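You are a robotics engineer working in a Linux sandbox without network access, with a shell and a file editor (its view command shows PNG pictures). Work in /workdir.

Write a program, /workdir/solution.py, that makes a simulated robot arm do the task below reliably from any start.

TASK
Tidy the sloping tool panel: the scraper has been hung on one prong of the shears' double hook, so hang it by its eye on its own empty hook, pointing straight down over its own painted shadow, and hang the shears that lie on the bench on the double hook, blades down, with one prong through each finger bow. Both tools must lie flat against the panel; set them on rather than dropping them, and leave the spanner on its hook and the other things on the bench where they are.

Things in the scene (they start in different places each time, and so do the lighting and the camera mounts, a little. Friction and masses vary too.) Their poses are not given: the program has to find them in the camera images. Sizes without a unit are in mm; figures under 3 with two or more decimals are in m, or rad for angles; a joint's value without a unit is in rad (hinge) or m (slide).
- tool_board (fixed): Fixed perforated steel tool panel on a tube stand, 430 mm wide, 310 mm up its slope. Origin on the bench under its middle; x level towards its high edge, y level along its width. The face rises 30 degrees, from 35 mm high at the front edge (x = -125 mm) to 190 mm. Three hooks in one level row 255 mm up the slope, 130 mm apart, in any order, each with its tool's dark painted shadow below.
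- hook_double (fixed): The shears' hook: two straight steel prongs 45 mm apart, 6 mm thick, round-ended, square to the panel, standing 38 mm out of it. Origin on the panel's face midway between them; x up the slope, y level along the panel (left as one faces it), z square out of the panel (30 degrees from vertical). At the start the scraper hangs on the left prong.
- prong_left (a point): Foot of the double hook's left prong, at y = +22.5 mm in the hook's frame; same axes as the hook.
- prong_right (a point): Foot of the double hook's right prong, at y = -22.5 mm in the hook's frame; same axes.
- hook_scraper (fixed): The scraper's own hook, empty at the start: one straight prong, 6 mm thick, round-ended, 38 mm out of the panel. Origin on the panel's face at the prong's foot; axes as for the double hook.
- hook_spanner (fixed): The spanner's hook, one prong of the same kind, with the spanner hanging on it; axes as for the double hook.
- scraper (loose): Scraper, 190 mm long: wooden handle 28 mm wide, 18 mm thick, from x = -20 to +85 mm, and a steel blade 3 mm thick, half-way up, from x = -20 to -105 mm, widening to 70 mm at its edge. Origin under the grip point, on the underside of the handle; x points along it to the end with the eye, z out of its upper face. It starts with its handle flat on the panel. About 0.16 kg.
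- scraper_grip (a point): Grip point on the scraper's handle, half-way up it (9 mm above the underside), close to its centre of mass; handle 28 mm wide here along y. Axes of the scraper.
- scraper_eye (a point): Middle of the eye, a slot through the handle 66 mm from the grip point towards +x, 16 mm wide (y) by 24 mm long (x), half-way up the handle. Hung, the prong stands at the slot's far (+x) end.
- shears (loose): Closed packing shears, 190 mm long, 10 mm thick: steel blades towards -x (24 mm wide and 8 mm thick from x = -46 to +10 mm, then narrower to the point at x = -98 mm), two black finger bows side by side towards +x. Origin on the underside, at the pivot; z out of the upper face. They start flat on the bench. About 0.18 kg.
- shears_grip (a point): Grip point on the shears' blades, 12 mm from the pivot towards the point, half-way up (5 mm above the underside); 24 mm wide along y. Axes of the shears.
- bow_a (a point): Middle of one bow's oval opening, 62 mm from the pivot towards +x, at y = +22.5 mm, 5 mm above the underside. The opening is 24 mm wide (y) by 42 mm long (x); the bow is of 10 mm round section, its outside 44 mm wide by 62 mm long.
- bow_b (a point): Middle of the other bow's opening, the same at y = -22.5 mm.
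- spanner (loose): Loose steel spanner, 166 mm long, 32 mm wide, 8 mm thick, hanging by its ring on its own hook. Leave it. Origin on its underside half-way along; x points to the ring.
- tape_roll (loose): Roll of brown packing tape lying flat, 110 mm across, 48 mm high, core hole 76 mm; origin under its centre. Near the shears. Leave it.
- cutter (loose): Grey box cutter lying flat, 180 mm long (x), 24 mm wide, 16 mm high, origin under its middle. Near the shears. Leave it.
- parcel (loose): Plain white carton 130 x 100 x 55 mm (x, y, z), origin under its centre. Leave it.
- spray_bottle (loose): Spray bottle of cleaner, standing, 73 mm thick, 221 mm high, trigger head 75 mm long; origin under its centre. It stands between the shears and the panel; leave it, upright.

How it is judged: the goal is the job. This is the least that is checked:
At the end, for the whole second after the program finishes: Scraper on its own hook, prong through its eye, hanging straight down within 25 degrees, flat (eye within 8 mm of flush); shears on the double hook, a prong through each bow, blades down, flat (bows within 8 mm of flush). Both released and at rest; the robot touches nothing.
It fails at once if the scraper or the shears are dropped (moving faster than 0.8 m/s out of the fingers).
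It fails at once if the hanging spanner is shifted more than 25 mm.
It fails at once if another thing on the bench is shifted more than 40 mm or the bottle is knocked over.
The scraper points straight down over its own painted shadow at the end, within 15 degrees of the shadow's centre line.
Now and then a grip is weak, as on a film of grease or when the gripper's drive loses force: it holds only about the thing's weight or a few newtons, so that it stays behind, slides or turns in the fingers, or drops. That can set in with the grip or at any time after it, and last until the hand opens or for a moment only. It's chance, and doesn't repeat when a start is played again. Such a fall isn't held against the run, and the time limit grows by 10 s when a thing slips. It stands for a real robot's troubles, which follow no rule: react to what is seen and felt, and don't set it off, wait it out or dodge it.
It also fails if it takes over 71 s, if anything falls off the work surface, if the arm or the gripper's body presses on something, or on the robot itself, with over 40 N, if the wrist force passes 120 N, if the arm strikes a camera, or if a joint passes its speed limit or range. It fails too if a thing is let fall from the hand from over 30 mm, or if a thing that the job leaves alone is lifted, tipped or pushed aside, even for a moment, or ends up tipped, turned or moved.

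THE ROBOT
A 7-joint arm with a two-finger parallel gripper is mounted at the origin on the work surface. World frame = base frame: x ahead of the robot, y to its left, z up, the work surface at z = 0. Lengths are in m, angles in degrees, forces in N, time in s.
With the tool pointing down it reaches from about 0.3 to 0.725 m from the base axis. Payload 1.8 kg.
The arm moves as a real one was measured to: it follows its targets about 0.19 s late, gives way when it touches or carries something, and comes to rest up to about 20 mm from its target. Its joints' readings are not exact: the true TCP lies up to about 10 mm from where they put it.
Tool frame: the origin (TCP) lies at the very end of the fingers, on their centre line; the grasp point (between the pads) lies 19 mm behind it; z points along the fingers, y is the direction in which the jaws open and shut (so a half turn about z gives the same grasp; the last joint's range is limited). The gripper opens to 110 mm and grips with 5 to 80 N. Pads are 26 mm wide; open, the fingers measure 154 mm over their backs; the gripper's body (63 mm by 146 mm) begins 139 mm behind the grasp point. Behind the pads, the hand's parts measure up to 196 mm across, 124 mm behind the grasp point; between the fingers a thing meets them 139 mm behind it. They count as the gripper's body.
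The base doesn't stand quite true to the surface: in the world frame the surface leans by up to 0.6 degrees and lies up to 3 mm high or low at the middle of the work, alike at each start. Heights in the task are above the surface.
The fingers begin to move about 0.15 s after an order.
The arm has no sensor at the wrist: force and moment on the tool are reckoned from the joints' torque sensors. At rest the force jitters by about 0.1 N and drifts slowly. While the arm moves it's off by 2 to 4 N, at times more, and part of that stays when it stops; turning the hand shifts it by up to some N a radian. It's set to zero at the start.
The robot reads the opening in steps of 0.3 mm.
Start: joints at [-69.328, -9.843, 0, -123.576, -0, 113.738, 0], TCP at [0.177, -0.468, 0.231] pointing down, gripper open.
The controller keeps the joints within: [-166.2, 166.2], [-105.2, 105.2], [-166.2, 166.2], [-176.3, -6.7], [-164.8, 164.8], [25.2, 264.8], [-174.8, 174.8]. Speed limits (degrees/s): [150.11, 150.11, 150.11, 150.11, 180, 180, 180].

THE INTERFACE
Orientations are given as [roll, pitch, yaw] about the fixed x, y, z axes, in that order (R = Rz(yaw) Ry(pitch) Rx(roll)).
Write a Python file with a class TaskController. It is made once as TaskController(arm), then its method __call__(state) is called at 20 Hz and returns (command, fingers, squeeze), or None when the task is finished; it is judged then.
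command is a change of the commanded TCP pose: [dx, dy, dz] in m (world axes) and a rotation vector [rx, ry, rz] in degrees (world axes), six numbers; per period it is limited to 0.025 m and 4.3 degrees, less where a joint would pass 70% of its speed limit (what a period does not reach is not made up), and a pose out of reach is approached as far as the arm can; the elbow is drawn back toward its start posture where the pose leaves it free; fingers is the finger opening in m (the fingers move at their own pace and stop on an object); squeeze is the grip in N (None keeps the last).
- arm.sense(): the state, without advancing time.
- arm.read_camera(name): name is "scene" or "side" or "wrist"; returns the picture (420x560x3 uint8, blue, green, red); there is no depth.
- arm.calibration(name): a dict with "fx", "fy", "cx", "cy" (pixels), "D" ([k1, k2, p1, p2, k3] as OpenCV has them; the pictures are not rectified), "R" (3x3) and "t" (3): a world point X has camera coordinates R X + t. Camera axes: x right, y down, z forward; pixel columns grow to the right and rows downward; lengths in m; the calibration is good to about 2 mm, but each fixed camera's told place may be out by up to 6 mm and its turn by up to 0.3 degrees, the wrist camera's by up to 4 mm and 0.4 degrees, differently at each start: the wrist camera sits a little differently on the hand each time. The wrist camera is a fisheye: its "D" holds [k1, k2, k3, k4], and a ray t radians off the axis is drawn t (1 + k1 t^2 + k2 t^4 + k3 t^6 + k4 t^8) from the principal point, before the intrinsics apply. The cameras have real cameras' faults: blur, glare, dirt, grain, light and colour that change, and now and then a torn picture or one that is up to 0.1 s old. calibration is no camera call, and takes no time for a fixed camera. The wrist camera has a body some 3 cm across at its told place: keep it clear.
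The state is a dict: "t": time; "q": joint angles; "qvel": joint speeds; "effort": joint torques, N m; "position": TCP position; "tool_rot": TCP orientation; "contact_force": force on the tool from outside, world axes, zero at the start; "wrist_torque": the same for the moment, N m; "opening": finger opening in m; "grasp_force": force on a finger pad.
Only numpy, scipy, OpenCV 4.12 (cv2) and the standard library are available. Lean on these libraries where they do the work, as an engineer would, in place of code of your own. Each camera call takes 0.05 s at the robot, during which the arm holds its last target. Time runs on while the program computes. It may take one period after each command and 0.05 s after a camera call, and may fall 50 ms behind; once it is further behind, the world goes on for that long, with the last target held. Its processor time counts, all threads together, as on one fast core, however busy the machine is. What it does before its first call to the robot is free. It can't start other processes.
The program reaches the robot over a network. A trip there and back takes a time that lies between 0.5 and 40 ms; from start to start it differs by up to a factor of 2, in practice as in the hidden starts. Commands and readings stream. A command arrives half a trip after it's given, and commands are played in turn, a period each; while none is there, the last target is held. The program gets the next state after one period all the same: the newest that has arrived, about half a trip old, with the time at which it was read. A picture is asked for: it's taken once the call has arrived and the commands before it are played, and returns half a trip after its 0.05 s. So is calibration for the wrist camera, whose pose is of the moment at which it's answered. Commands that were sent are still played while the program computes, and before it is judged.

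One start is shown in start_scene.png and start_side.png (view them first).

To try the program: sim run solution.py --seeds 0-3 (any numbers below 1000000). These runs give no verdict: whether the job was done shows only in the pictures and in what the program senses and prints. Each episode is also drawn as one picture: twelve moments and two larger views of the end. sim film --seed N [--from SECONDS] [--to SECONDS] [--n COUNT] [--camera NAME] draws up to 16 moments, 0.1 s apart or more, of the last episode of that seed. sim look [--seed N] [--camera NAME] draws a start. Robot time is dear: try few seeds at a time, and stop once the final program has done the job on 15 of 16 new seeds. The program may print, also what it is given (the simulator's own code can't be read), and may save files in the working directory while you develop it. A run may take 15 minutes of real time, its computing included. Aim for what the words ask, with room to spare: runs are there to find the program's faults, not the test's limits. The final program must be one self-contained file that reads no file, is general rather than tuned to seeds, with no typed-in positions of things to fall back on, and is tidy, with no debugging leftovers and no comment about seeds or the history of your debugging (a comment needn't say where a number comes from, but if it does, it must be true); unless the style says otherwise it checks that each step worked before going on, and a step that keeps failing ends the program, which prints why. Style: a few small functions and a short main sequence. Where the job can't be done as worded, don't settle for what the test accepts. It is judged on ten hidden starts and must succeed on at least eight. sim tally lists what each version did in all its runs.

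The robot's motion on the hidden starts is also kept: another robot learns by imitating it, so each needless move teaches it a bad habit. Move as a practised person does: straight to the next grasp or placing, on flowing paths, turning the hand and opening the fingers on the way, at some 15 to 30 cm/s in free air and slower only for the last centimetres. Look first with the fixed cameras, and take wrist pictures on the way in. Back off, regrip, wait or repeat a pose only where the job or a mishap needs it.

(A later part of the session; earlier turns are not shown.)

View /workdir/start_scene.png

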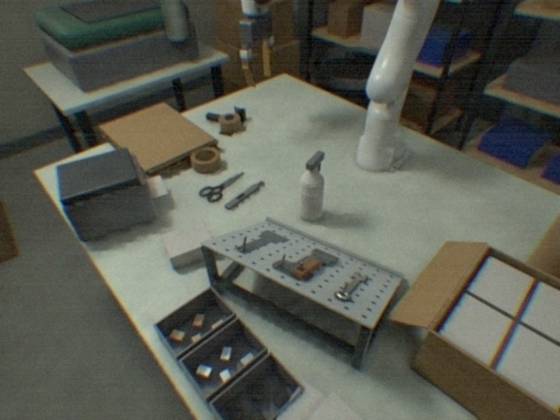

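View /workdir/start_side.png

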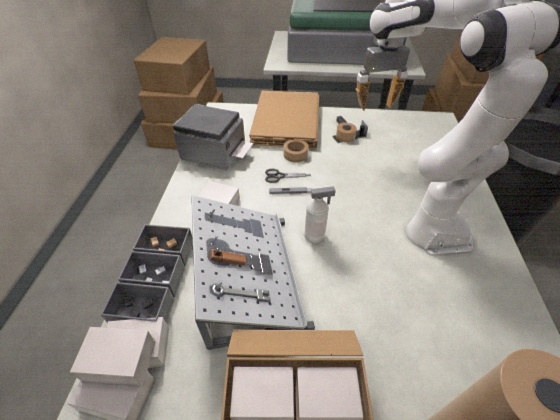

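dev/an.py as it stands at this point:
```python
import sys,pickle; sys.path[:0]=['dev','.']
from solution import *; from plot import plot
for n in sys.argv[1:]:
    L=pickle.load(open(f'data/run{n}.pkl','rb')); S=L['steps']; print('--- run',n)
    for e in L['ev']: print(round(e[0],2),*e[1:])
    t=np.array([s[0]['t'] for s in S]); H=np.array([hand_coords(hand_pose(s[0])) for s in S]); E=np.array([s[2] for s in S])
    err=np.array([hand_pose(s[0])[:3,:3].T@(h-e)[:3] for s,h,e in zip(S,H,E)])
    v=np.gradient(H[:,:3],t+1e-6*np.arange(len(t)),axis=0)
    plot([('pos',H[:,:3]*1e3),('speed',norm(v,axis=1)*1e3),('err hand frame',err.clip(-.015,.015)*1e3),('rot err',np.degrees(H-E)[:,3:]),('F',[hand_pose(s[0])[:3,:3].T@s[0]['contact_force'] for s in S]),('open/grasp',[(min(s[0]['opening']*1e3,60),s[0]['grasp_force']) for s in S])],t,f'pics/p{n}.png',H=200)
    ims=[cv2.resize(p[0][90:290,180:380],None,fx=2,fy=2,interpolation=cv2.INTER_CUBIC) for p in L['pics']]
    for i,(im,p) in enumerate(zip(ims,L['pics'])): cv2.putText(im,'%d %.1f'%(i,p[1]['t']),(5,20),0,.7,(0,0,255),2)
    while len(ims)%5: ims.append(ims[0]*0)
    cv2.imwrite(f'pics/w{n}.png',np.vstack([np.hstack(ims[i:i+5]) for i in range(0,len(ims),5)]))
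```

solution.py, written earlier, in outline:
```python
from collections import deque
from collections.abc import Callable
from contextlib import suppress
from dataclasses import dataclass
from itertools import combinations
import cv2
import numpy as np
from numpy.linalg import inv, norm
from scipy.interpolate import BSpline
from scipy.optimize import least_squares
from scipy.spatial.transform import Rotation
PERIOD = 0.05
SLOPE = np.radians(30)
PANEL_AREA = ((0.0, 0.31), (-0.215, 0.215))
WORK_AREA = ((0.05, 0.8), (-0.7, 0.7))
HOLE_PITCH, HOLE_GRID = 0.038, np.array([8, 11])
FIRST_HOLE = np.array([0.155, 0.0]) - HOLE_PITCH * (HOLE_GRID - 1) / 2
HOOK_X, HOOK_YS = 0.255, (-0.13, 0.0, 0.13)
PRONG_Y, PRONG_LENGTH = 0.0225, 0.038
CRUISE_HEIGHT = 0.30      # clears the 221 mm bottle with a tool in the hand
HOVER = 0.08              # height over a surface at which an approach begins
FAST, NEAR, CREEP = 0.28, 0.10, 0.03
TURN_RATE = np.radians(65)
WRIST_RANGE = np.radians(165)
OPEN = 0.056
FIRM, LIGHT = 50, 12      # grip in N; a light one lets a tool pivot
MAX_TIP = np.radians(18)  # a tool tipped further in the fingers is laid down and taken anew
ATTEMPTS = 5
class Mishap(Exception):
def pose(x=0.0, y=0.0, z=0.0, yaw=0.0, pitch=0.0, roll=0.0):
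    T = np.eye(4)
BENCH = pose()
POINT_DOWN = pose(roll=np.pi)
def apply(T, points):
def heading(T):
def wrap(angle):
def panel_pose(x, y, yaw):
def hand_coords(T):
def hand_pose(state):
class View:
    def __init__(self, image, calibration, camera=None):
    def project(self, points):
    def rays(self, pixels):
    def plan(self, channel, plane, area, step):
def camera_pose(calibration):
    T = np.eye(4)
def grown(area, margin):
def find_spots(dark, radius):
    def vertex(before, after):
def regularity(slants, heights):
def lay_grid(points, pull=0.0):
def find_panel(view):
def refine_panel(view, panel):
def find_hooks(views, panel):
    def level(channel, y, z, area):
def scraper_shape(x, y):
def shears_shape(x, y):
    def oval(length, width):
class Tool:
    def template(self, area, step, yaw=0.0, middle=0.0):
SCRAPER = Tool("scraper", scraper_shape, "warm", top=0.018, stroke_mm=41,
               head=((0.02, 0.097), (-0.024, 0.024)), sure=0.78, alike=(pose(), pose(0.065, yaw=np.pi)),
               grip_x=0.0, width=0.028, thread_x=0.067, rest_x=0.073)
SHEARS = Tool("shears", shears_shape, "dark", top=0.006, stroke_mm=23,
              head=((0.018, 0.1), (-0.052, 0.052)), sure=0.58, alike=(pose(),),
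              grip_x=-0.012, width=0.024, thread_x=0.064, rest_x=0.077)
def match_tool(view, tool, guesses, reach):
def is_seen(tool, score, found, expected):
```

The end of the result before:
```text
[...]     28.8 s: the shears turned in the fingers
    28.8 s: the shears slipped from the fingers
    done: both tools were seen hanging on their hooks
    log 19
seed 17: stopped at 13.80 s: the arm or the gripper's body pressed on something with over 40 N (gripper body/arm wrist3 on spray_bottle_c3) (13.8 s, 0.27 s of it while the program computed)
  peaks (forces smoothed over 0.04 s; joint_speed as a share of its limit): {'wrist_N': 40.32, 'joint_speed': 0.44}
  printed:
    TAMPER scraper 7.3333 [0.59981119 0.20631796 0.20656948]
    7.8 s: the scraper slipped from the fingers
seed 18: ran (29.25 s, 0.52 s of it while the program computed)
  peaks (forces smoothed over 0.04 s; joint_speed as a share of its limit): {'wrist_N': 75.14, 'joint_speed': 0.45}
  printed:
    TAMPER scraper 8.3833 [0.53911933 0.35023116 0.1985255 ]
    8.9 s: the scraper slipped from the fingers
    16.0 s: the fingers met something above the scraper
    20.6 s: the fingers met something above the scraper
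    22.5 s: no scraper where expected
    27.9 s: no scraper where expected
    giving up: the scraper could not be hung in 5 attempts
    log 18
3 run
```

```bash
cd /workdir; python3 dev/an.py 18 19 | grep -v -e HANGS -e refine; ls -t pics | grep film | head -3; sim film --seed 17 --from 7.3 --to 13.8 --n 12 --camera side;  sim film --seed 18 --from 8.2 --to 21 --n 16 --camera side
```

View /workdir/pics/w18.png

```text
--- run 18
0.1 search_tool (0.9, [460.4, -226.2, 0.0, -72.0, 0.0, 0.0]) -1
4.53   score 0.98 0
4.53 find_lying [-1.5, 0.7, -0.0, -0.3, 0.0, 0.0] 0
6.63 touch [-0.9, -0.5, -3.6, -0.0, -0.0, -0.0] -1
10.19   score 0.572 1
10.19 find_lying FAIL no scraper where expected 1
10.24   score 0.561 2
10.24 find_lying FAIL no scraper where expected 2
10.39 search_tool (0.66, [488.8, 198.1, 50.7, 111.7, 2.8, -30.8]) 3
10.39 search_tool (0.76, [475.6, 138.2, 0.0, 108.0, 0.0, 0.0]) 3
13.22   score 0.804 4
13.22   score 0.715 4
13.22 find_lying [9.9, 28.3, 0.0, -3.0, 0.0, 0.0] 4
16.02 touch [-8.7, -26.2, 64.6, -0.0, 0.1, -1.2] -1
17.12   score 0.787 5
17.12 find_lying [-0.0, 0.9, 0.0, 0.4, 0.0, 0.0] 5
17.67   score 0.744 6
17.67 find_lying FAIL no scraper where expected 6
17.73   score 0.729 7
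17.73 find_lying FAIL no scraper where expected 7
17.77   score 0.757 8
17.77 find_lying [9.7, 2.5, 0.0, -1.0, 0.0, 0.0] 8
20.57 touch [-1.5, 13.9, 68.9, 0.1, 0.3, 1.7] -1
21.43   score 0.739 9
21.43 find_lying FAIL no scraper where expected 9
21.48   score 0.737 10
21.48 find_lying FAIL no scraper where expected 10
21.62 search_tool (0.62, [485.7, 196.7, 48.6, -78.6, 3.3, 30.7]) 11
21.62 search_tool (0.71, [483.6, 146.2, 0.0, 108.0, 0.0, 0.0]) 11
22.41   score 0.776 12
22.41   score 0.718 12
22.41 find_lying FAIL no scraper where expected 12
22.47   score 0.774 13
22.47   score 0.711 13
22.47 find_lying FAIL no scraper where expected 13
22.52   score 0.755 14
22.52   score 0.567 14
22.52 find_lying FAIL no scraper where expected 14
23.72   score 0.75 15
23.72   score 0.681 15
23.72 find_lying FAIL no scraper where expected 15
23.77   score 0.762 16
23.77   score 0.726 16
23.77 find_lying FAIL no scraper where expected 16
23.92 search_tool (0.66, [461.5, 202.1, 35.7, -68.3, -2.8, 30.8]) 17
23.92 search_tool (0.69, [464.4, 193.8, 0.0, -72.0, 0.0, 0.0]) 17
24.54   score 0.757 18
24.54   score 0.835 18
24.54 find_lying [33.7, 9.3, 0.0, -174.7, 0.0, 0.0] 18
27.85   score 0.579 19
27.85 find_lying FAIL no scraper where expected 19
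27.9   score 0.61 20
27.9 find_lying FAIL no scraper where expected 20
27.95   score 0.614 21
27.95 find_lying FAIL no scraper where expected 21
--- run 19
0.1 search_tool (0.8, [535.0, -282.9, 0.0, -12.0, 0.0, 0.0]) -1
4.33   score 0.993 0
4.33 find_lying [-1.8, 0.4, 0.0, -0.5, 0.0, 0.0] 0
5.93 touch [0.4, 0.5, -4.9, -0.0, -0.0, 0.0] -1
9.53   score 0.421 1
9.53 find_lying FAIL no scraper where expected 1
9.58   score 0.45 2
9.58 find_lying FAIL no scraper where expected 2
9.73 search_tool (0.84, [556.0, 262.1, 99.2, 22.6, -30.7, -0.4]) 3
9.73 search_tool (0.75, [519.0, 205.1, 0.0, -12.0, 0.0, 0.0]) 3
10.8   score 0.993 4
10.8   score 0.795 4
10.8 find_lying [-10.9, -3.6, 0.0, -5.1, 0.0, 0.0] 4
12.6 touch [1.3, -3.6, -3.3, -0.2, -0.1, -0.2] -1
14.9   score 0.985 5
14.9   score 0.971 5
14.9 find_held [-5.8, 2.0, -0.0, -0.3, 0.0, -0.0] 5
15.8   score 0.988 6
15.8   score 0.976 6
15.8 find_held [-5.8, 1.8, -0.0, -0.2, 0.0, -0.0] 6
17.5 touch [0.6, -0.3, -2.8, 0.2, -0.0, -0.0] -1
18.7   score 0.983 7
18.7 find_lying [-1.4, -2.3, -0.0, -0.2, 0.0, 0.0] 7
21.9   score 0.862 8
21.9 find_lying [-3.5, -14.1, 0.0, -1.8, 0.0, 0.0] 8
23.75 touch [1.2, 1.4, 0.6, 0.4, -0.1, 0.3] -1
24.9   score 0.728 9
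24.9   score 0.666 9
24.9 find_held [10.0, 1.7, 0.0, 1.0, 0.0, 0.0] 9
27.46   score 0.84 10
27.46   score 0.769 10
27.46 find_held [9.7, 2.3, -0.0, -0.5, 0.0, 0.0] 10
28.71   score 0.158 11
28.71   score 0.267 11
28.71 find_held FAIL the shears turned in the fingers 11
28.76   score 0.131 12
28.76   score 0.273 12
28.76 find_held FAIL the shears turned in the fingers 12
28.81   score 0.138 13
28.81   score 0.28 13
28.81 find_held FAIL the shears turned in the fingers 13
30.27 search_tool (0.66, [506.5, 364.1, 96.3, 8.7, -29.8, 7.3]) 14
30.27 search_tool (0.47, [433.8, -177.9, 0.0, 24.0, 0.0, 0.0]) 14
31.27   score 0.779 15
31.27 find_lying [-12.9, -7.0, 0.0, 6.5, 0.0, 0.0] 15
33.12 touch [0.3, 1.7, -2.7, 0.0, -0.1, 0.2] -1
35.52   score 0.72 16
35.52   score 0.651 16
35.52 find_held [5.2, 1.9, -0.0, -0.9, 0.0, 0.0] 16
36.23   score 0.664 17
36.23   score 0.615 17
36.23 find_held [6.5, 2.5, 0.0, -1.6, 0.0, 0.0] 17
38.02 touch [0.3, -0.0, -2.2, -0.1, -0.1, -0.0] -1
39.27   score 0.808 18
39.27 find_lying [-1.5, 2.6, -0.0, -0.8, 0.0, -0.0] 18
film_40_18.png
film_40_17.png
film_40_16.png
picture: /workdir/pics/part_2_17.png
picture: /workdir/pics/part_3_18.png
```

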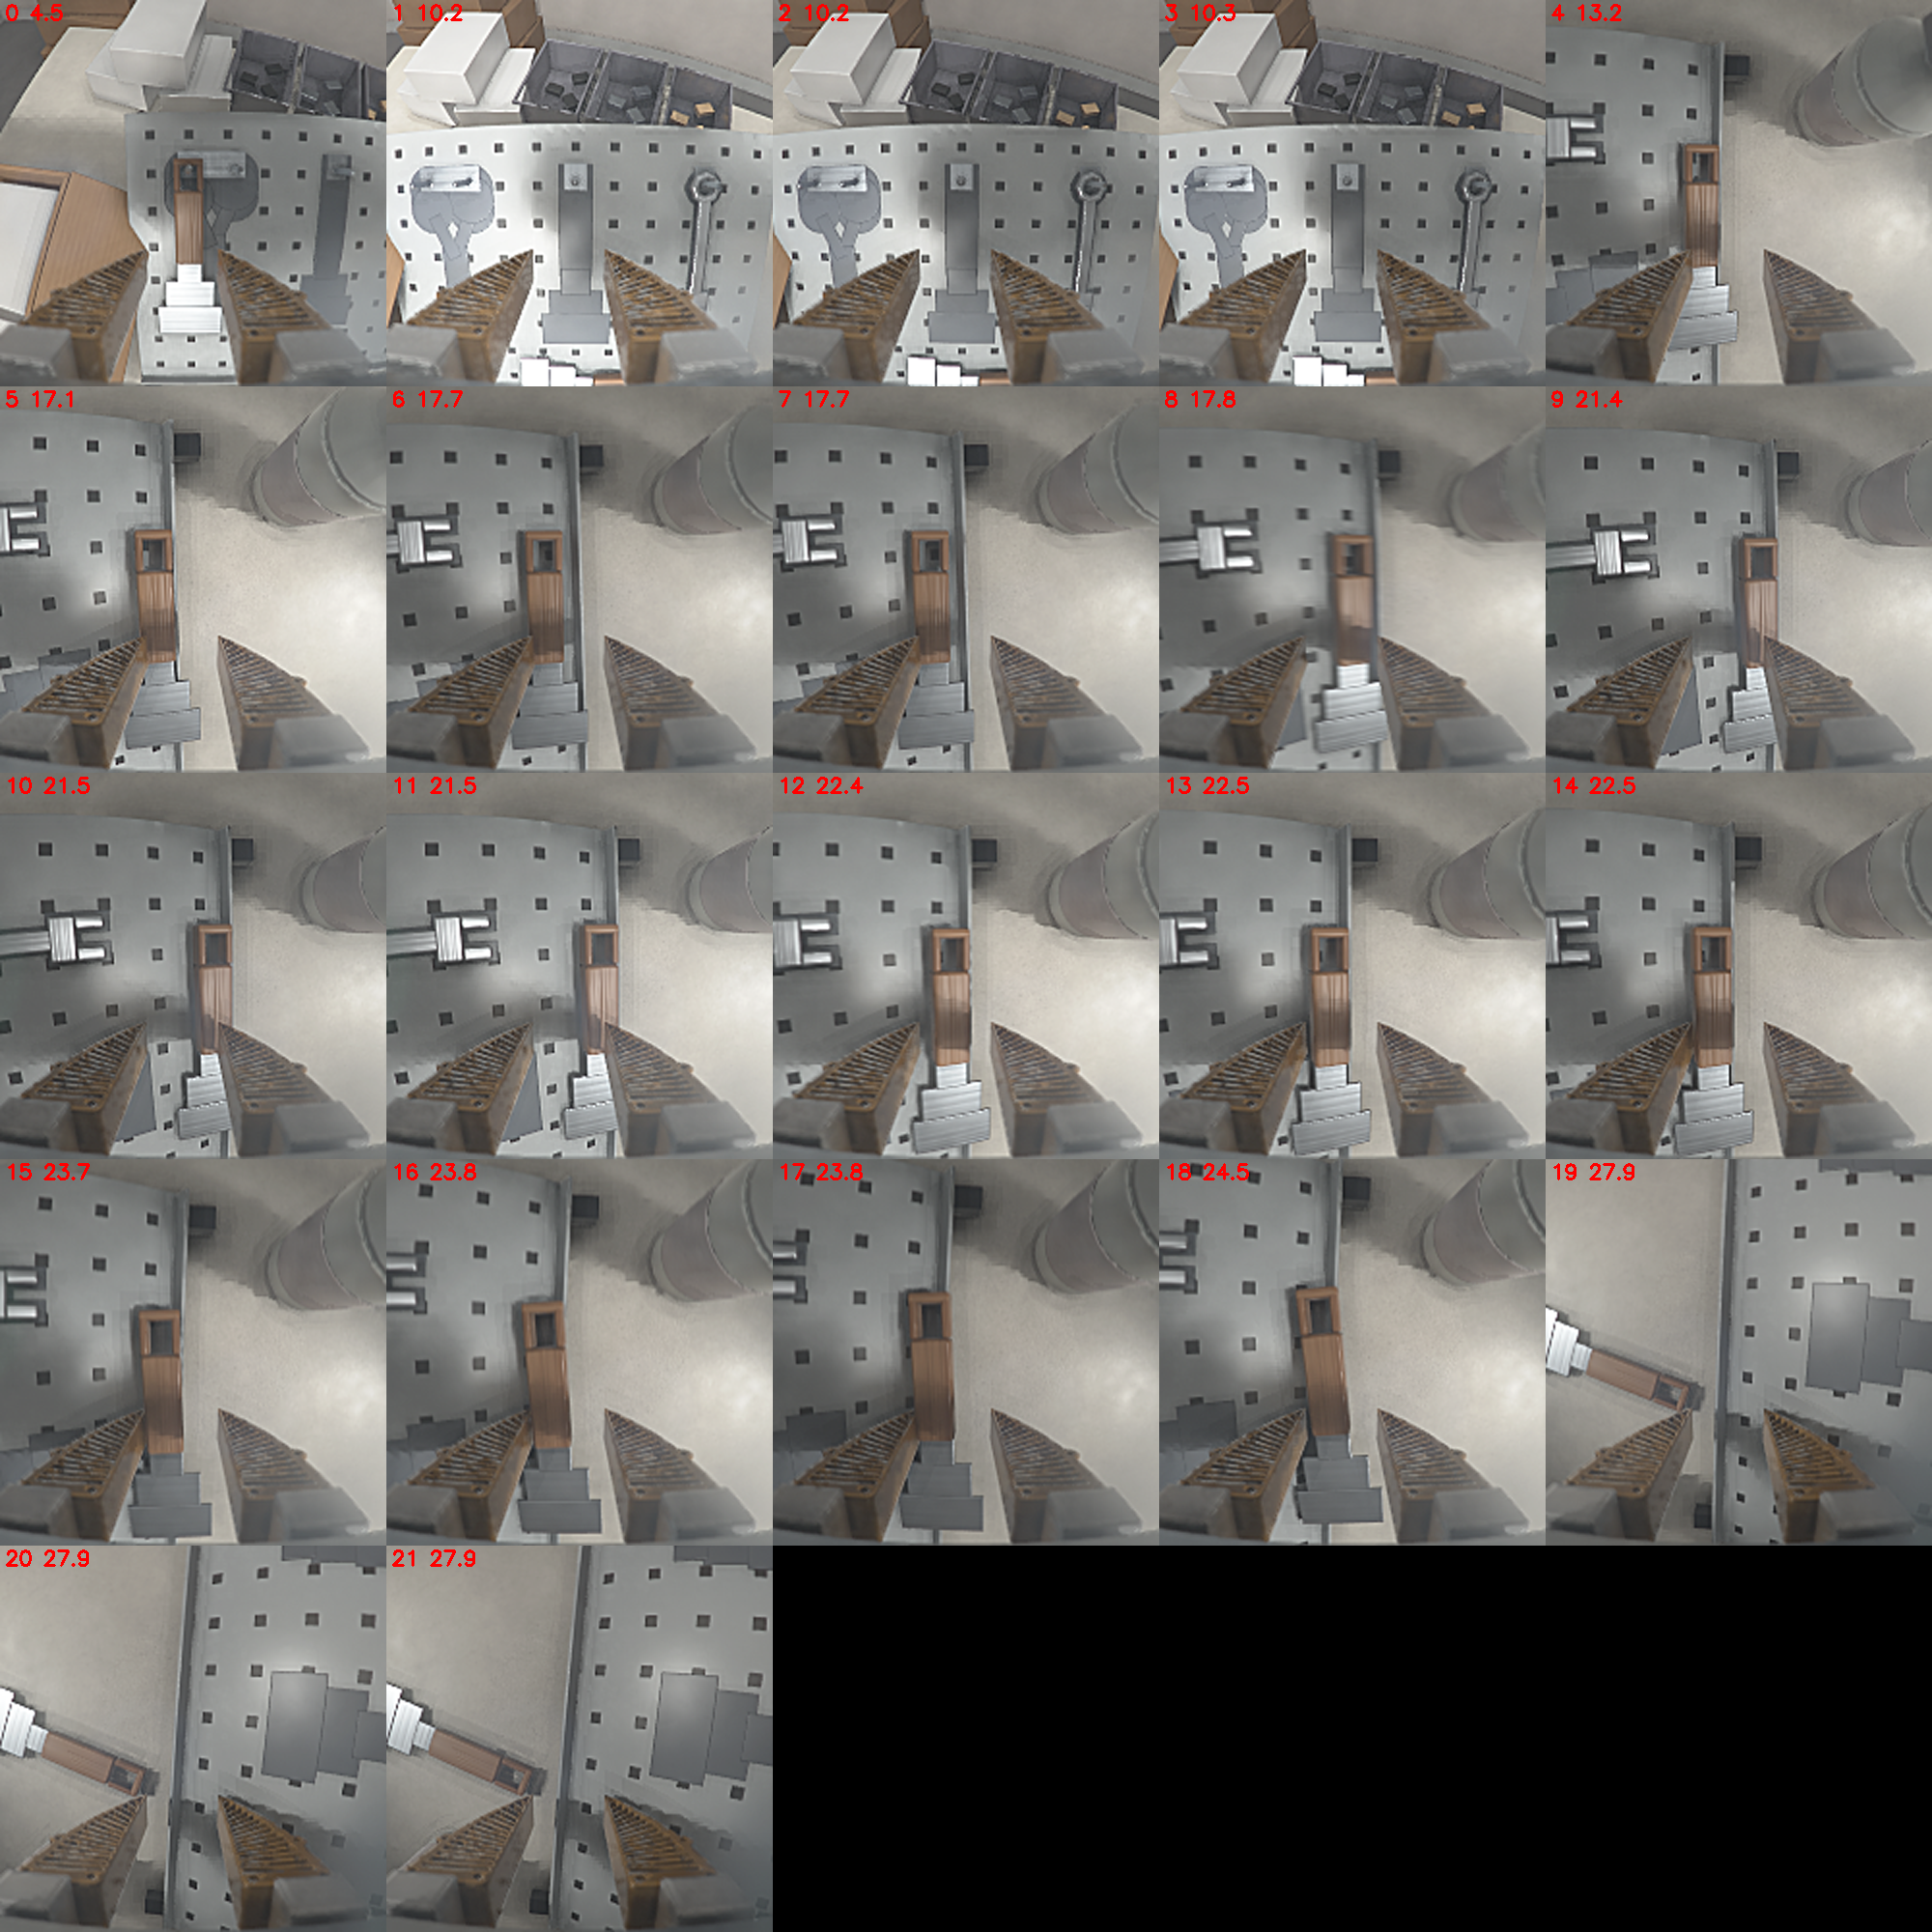

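View /workdir/pics/part_2_17.png

View /workdir/pics/film_40_17.png

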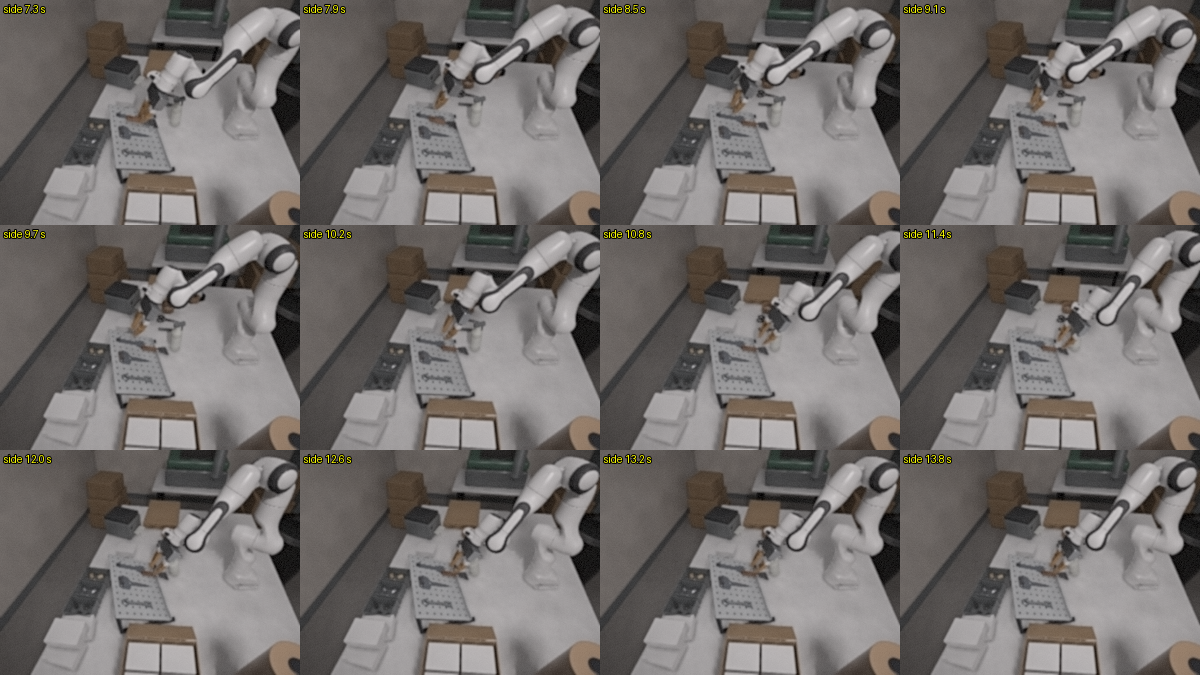

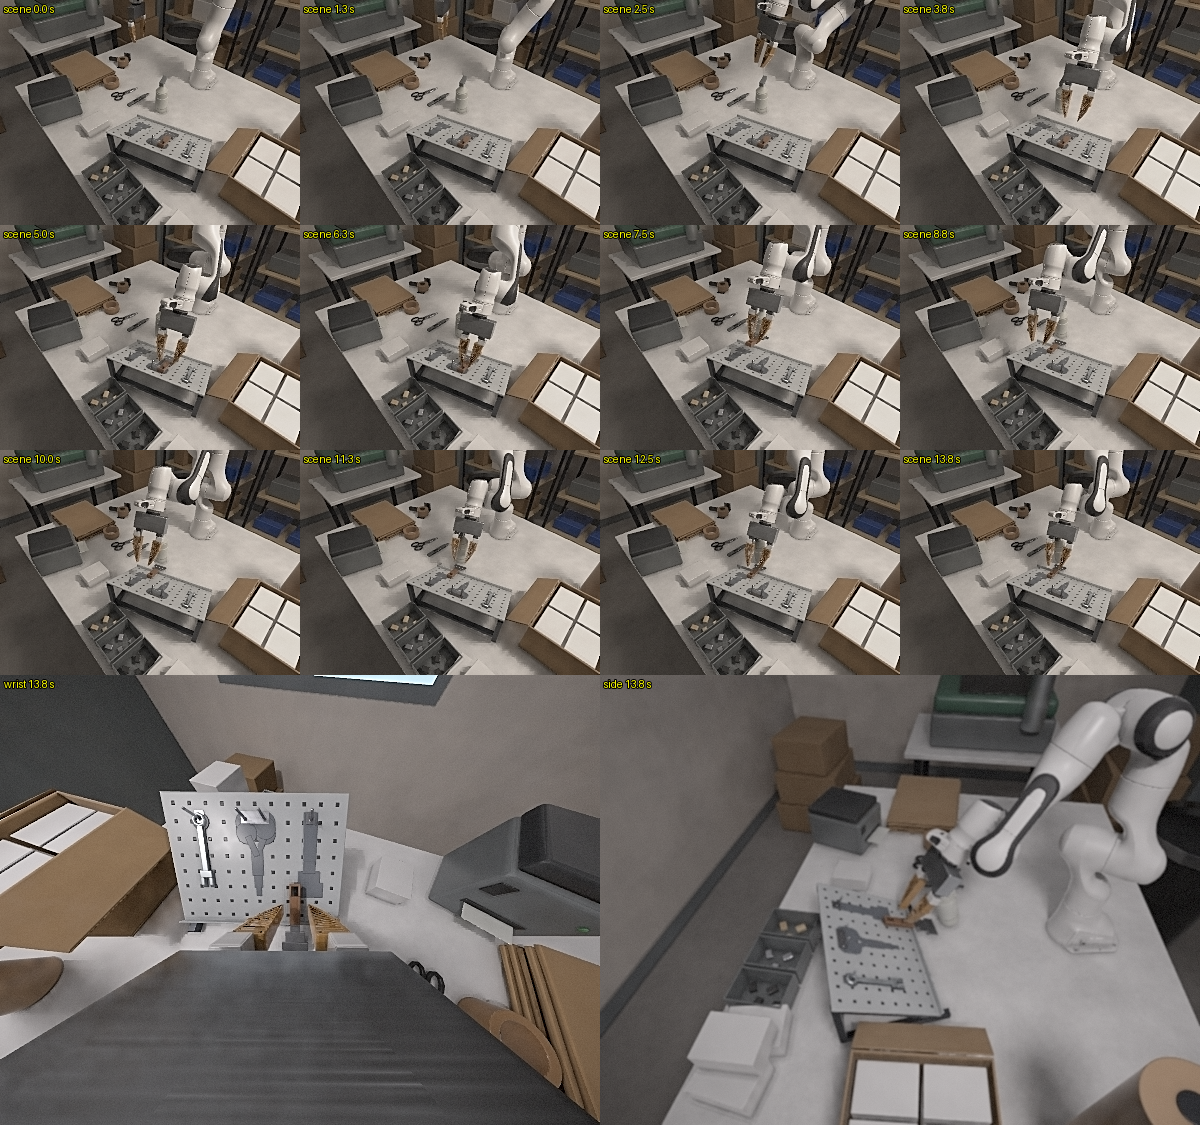

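```bash
cd /workdir; cat > dev/t12.py <<'E'
import sys,pickle,time; sys.path.insert(0,'.')
from solution import *
np.set_printoptions(precision=3,suppress=True,linewidth=200)
def find_bottle(views, near):
    step=.004; area=tuple((c-.2,c+.2) for c in near[:2])
    def level(z):
        return [cv2.GaussianBlur(cv2.morphologyEx(v.plan("dark", pose(z=z), area, step),cv2.MORPH_TOPHAT,np.ones((25,25))),(0,0),3) for v in views]
    def flat(z):
        return np.max([cv2.GaussianBlur(abs(cv2.Laplacian(cv2.GaussianBlur(v.plan("dark", pose(z=z), area, step),(0,0),1),-1)),(0,0),2) for v in views],0)
    s=np.min(level(.205),0)
    _,m,_,c=cv2.minMaxLoc(s); s2=s.copy(); cv2.circle(s2,c,15,0,-1)
    return np.array(area)[:,0]+step*np.array(c),m,s2.max()
VV=[]
for i in range(16):
    d=pickle.load(open(f'data/cap{i}.pkl','rb')); VV.append(([View(d[c][1],d[c+'_cal']) for c in('side','scene')],d['scene'][1]))
for n in (15,16,17,18):
    L=pickle.load(open(f'data/run{n}.pkl','rb')); VV.append(([View(f[0],L[f[2]]) for f in L['fixed'][:2]],L['fixed'][1][0]))
ims=[]
for V,im in VV:
    P=panel_pose(*find_panel(V[0])[0]); T=search_tool(V,SHEARS,BENCH,WORK_AREA)[1]
    b,m,m2=find_bottle(V,(P[:3,3]+T[:3,3])/2); print(b,round(m,2),round(m2,2),apply(inv(pose(*P[:2,3],0,heading(P))),[*b,0])[:2])
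    im=im.copy(); p=V[1].project(np.array([[*b,0],[*b,.221]])).astype(int); cv2.line(im,tuple(p[0]),tuple(p[1]),(0,0,255)); ims.append(im[100:300,200:400])
cv2.imwrite('pics/z.png',cv2.resize(np.vstack([np.hstack(ims[i:i+5]) for i in range(0,20,5)]),None,fx=1.6,fy=1.6))
E
python3 dev/t12.py
```

View /workdir/pics/z.png

```text
[0.657 0.193] 0.38 0.34 [ 0.187 -0.068]
[ 0.68 -0.06] 0.38 0.33 [ 0.098 -0.321]
[ 0.587 -0.214] 0.48 0.41 [ 0.008 -0.448]
[ 0.645 -0.054] 0.5 0.33 [-0.019 -0.317]
[0.393 0.016] 0.7 0.57 [-0.139 -0.176]
[0.522 0.036] 0.42 0.35 [-0.026 -0.202]
[0.386 0.018] 0.38 0.34 [-0.111 -0.207]
[ 0.547 -0.229] 0.68 0.66 [-0.083 -0.473]
[ 0.693 -0.097] 0.71 0.56 [ 0.03 -0.39]
[ 0.687 -0.09 ] 0.32 0.28 [ 0.042 -0.333]
[ 0.681 -0.211] 0.43 0.42 [-0.05  -0.436]
[0.39 0.02] 0.51 0.46 [-0.102 -0.18 ]
[ 0.619 -0.211] 0.83 0.78 [-0.112 -0.392]
[ 0.679 -0.102] 0.67 0.53 [ 0.107 -0.408]
[0.364 0.048] 0.67 0.4 [-0.146 -0.169]
[ 0.692 -0.096] 0.47 0.45 [ 0.089 -0.389]
[ 0.45  -0.243] 0.34 0.32 [-0.186 -0.399]
[0.364 0.048] 0.67 0.4 [-0.146 -0.169]
[ 0.619 -0.211] 0.82 0.77 [-0.112 -0.392]
[ 0.611 -0.191] 0.5 0.45 [ 0.033 -0.463]
```

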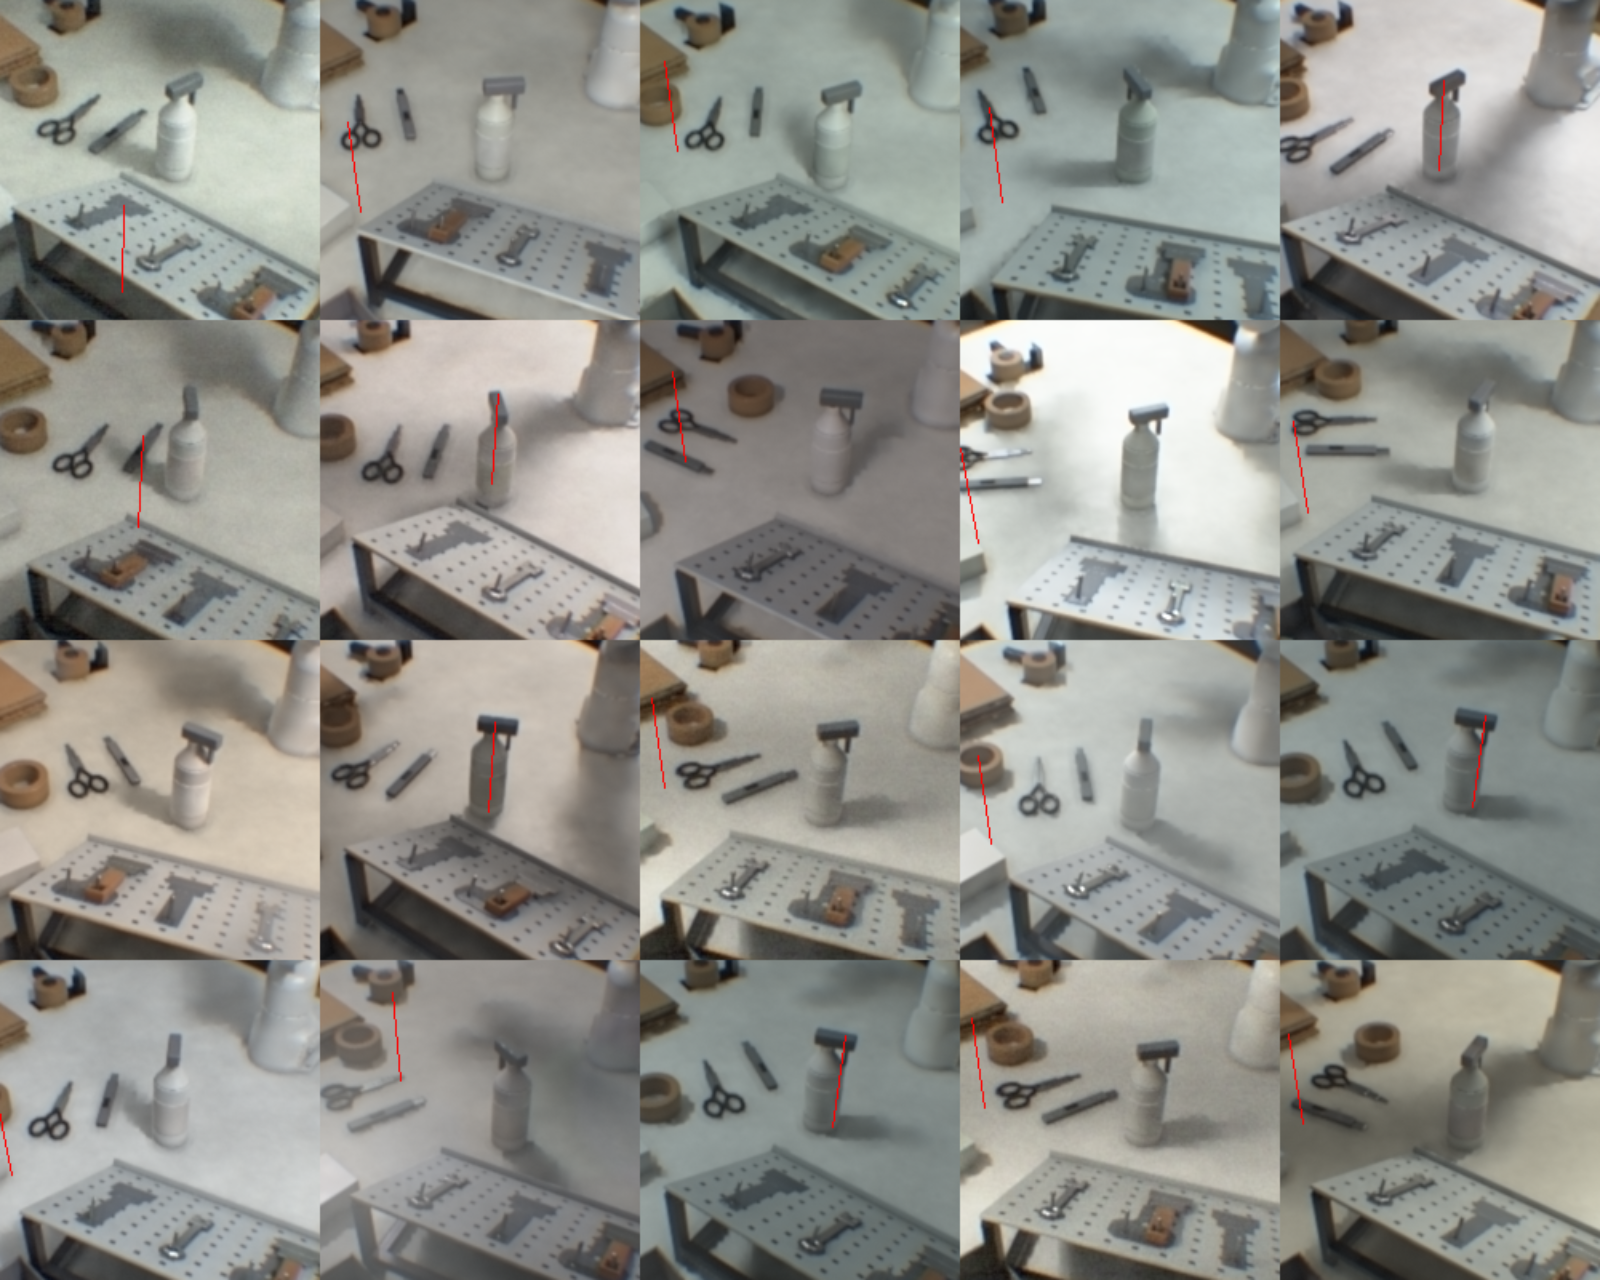

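```bash
cd /workdir; python3 - <<'E'
s=open('dev/t12.py').read()
a=s.index("    def level"); b=s.index("    _,m,_,c")
s=s[:a]+'''    def level(z):
        plans=[v.plan("dark", pose(z=z), area, step) for v in views]
        return [cv2.GaussianBlur(p-np.median(p),(0,0),2.5) for p in plans]
    body=np.mean([level(z) for z in (.03,.06,.09,.12)],0)
    s=np.min(level(.205)-body-abs(body),0)
'''+s[b:]
s=s.replace("c-.2,c+.2","c-.16,c+.16")
open('dev/t12.py','w').write(s)
E
python3 dev/t12.py
```

View /workdir/pics/z.png

```text
[0.389 0.029] 0.27 0.24 [-0.114 -0.159]
[ 0.636 -0.216] 0.33 0.29 [-0.013 -0.438]
[ 0.531 -0.002] 0.41 0.36 [ 0.015 -0.229]
[ 0.653 -0.058] 0.5 0.25 [-0.015 -0.325]
[0.369 0.016] 0.38 0.23 [-0.162 -0.169]
[0.518 0.036] 0.38 0.3 [-0.03 -0.2 ]
[0.542 0.05 ] 0.38 0.15 [ 0.048 -0.215]
[ 0.475 -0.109] 0.58 0.33 [-0.11  -0.336]
[ 0.517 -0.205] 0.51 0.44 [-0.177 -0.386]
[ 0.647 -0.218] 0.27 0.17 [-0.06 -0.42]
[ 0.609 -0.007] 0.41 0.4 [-0.001 -0.225]
[0.546 0.004] 0.3 0.25 [ 0.044 -0.237]
[ 0.651 -0.099] 0.46 0.32 [-0.023 -0.318]
[0.539 0.002] 0.19 0.09 [ 0.008 -0.265]
[0.532 0.012] 0.34 0.27 [ 0.007 -0.248]
[0.548 0.04 ] 0.44 0.27 [ 0.001 -0.211]
[ 0.554 -0.187] 0.3 0.25 [-0.069 -0.387]
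[0.532 0.016] 0.34 0.27 [ 0.008 -0.244]
[ 0.651 -0.099] 0.46 0.31 [-0.023 -0.318]
[ 0.483 -0.055] 0.35 0.13 [-0.052 -0.296]
```

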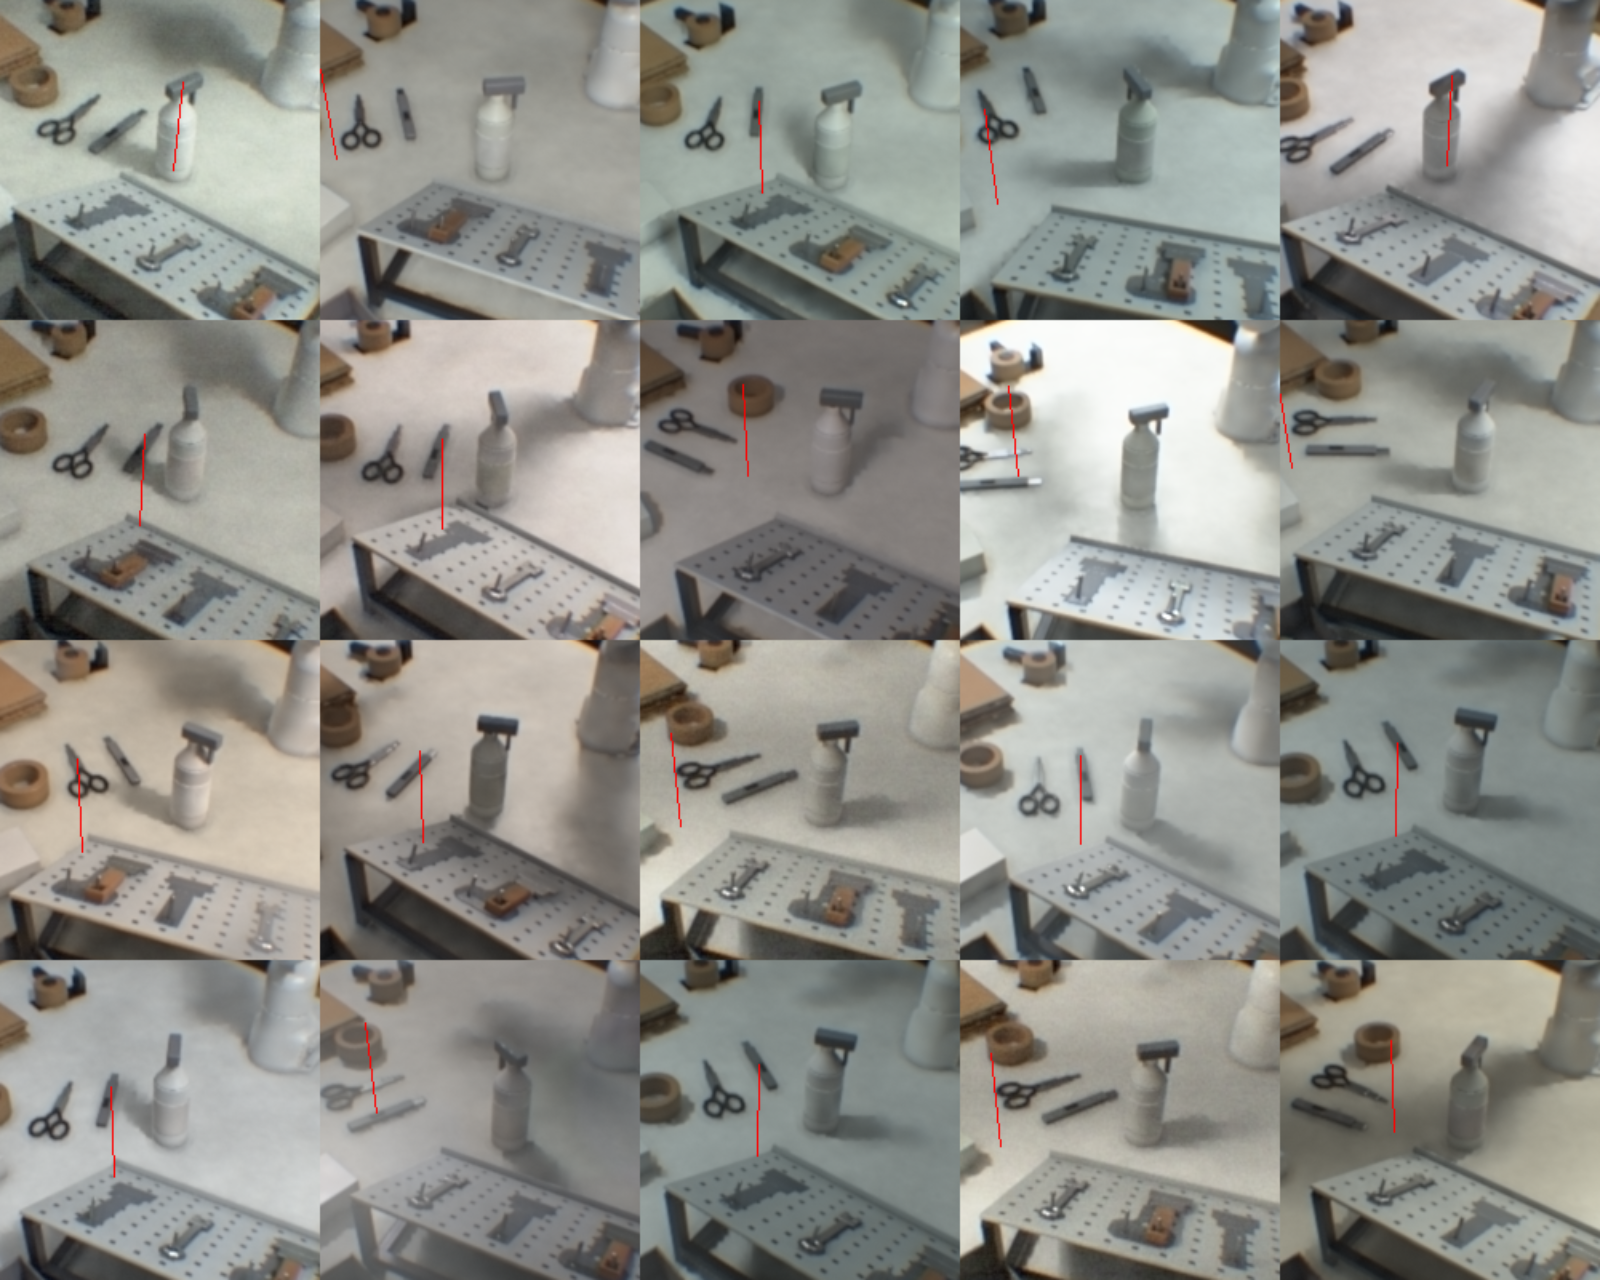

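```bash
cd /workdir; python3 - <<'E'
s=open('dev/t12.py').read()
a=s.index("def find_bottle"); b=s.index("VV=[]")
s=s[:a]+'''def find_bottle(views,panel):
    front, area, step = pose(*panel[:2, 3], 0.205, heading(panel)), ((-0.25, -0.06), (-0.28, 0.28)), 0.004
    plans = [cv2.morphologyEx(v.plan("dark", front, grown(area,.04), step), cv2.MORPH_TOPHAT, np.ones((21, 21))) for v in views]
    s=np.min([cv2.GaussianBlur(plan, (0, 0), 4) for plan in plans], axis=0)[10:-10,10:-10]
    _,m,_,c=cv2.minMaxLoc(s); s2=s.copy(); cv2.circle(s2,c,15,0,-1)
    return apply(front,(*(np.array(area)[:,0]+step*np.array(c)),0))[:2],m,s2.max()
'''+s[b:]
s=s.replace("find_bottle(V,(P[:3,3]+T[:3,3])/2)","find_bottle(V,P)")
open('dev/t12.py','w').write(s)
E
python3 dev/t12.py
```

View /workdir/pics/z.png

```text
[0.402 0.027] 0.3 0.1 [-0.102 -0.164]
[0.401 0.025] 0.23 0.09 [-0.11  -0.116]
[0.402 0.052] 0.34 0.12 [-0.094 -0.14 ]
[0.403 0.049] 0.25 0.18 [-0.154 -0.092]
[0.389 0.019] 0.62 0.4 [-0.142 -0.172]
[0.401 0.016] 0.31 0.26 [-0.146 -0.176]
[0.405 0.047] 0.34 0.17 [-0.086 -0.184]
[0.355 0.034] 0.34 0.15 [-0.174 -0.16 ]
[0.365 0.024] 0.5 0.25 [-0.182 -0.112]
[0.404 0.046] 0.23 0.19 [-0.126 -0.068]
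[0.399 0.075] 0.33 0.2 [-0.134 -0.044]
[0.39 0.02] 0.45 0.26 [-0.102 -0.18 ]
[0.398 0.06 ] 0.54 0.22 [-0.142 -0.044]
[0.422 0.03 ] 0.27 0.17 [-0.094 -0.2  ]
[0.365 0.045] 0.58 0.22 [-0.146 -0.172]
[0.403 0.04 ] 0.28 0.22 [-0.134 -0.16 ]
[0.419 0.06 ] 0.26 0.09 [-0.098 -0.108]
[0.365 0.045] 0.58 0.22 [-0.146 -0.172]
[0.398 0.06 ] 0.54 0.22 [-0.142 -0.044]
[0.383 0.053] 0.31 0.18 [-0.118 -0.164]
```

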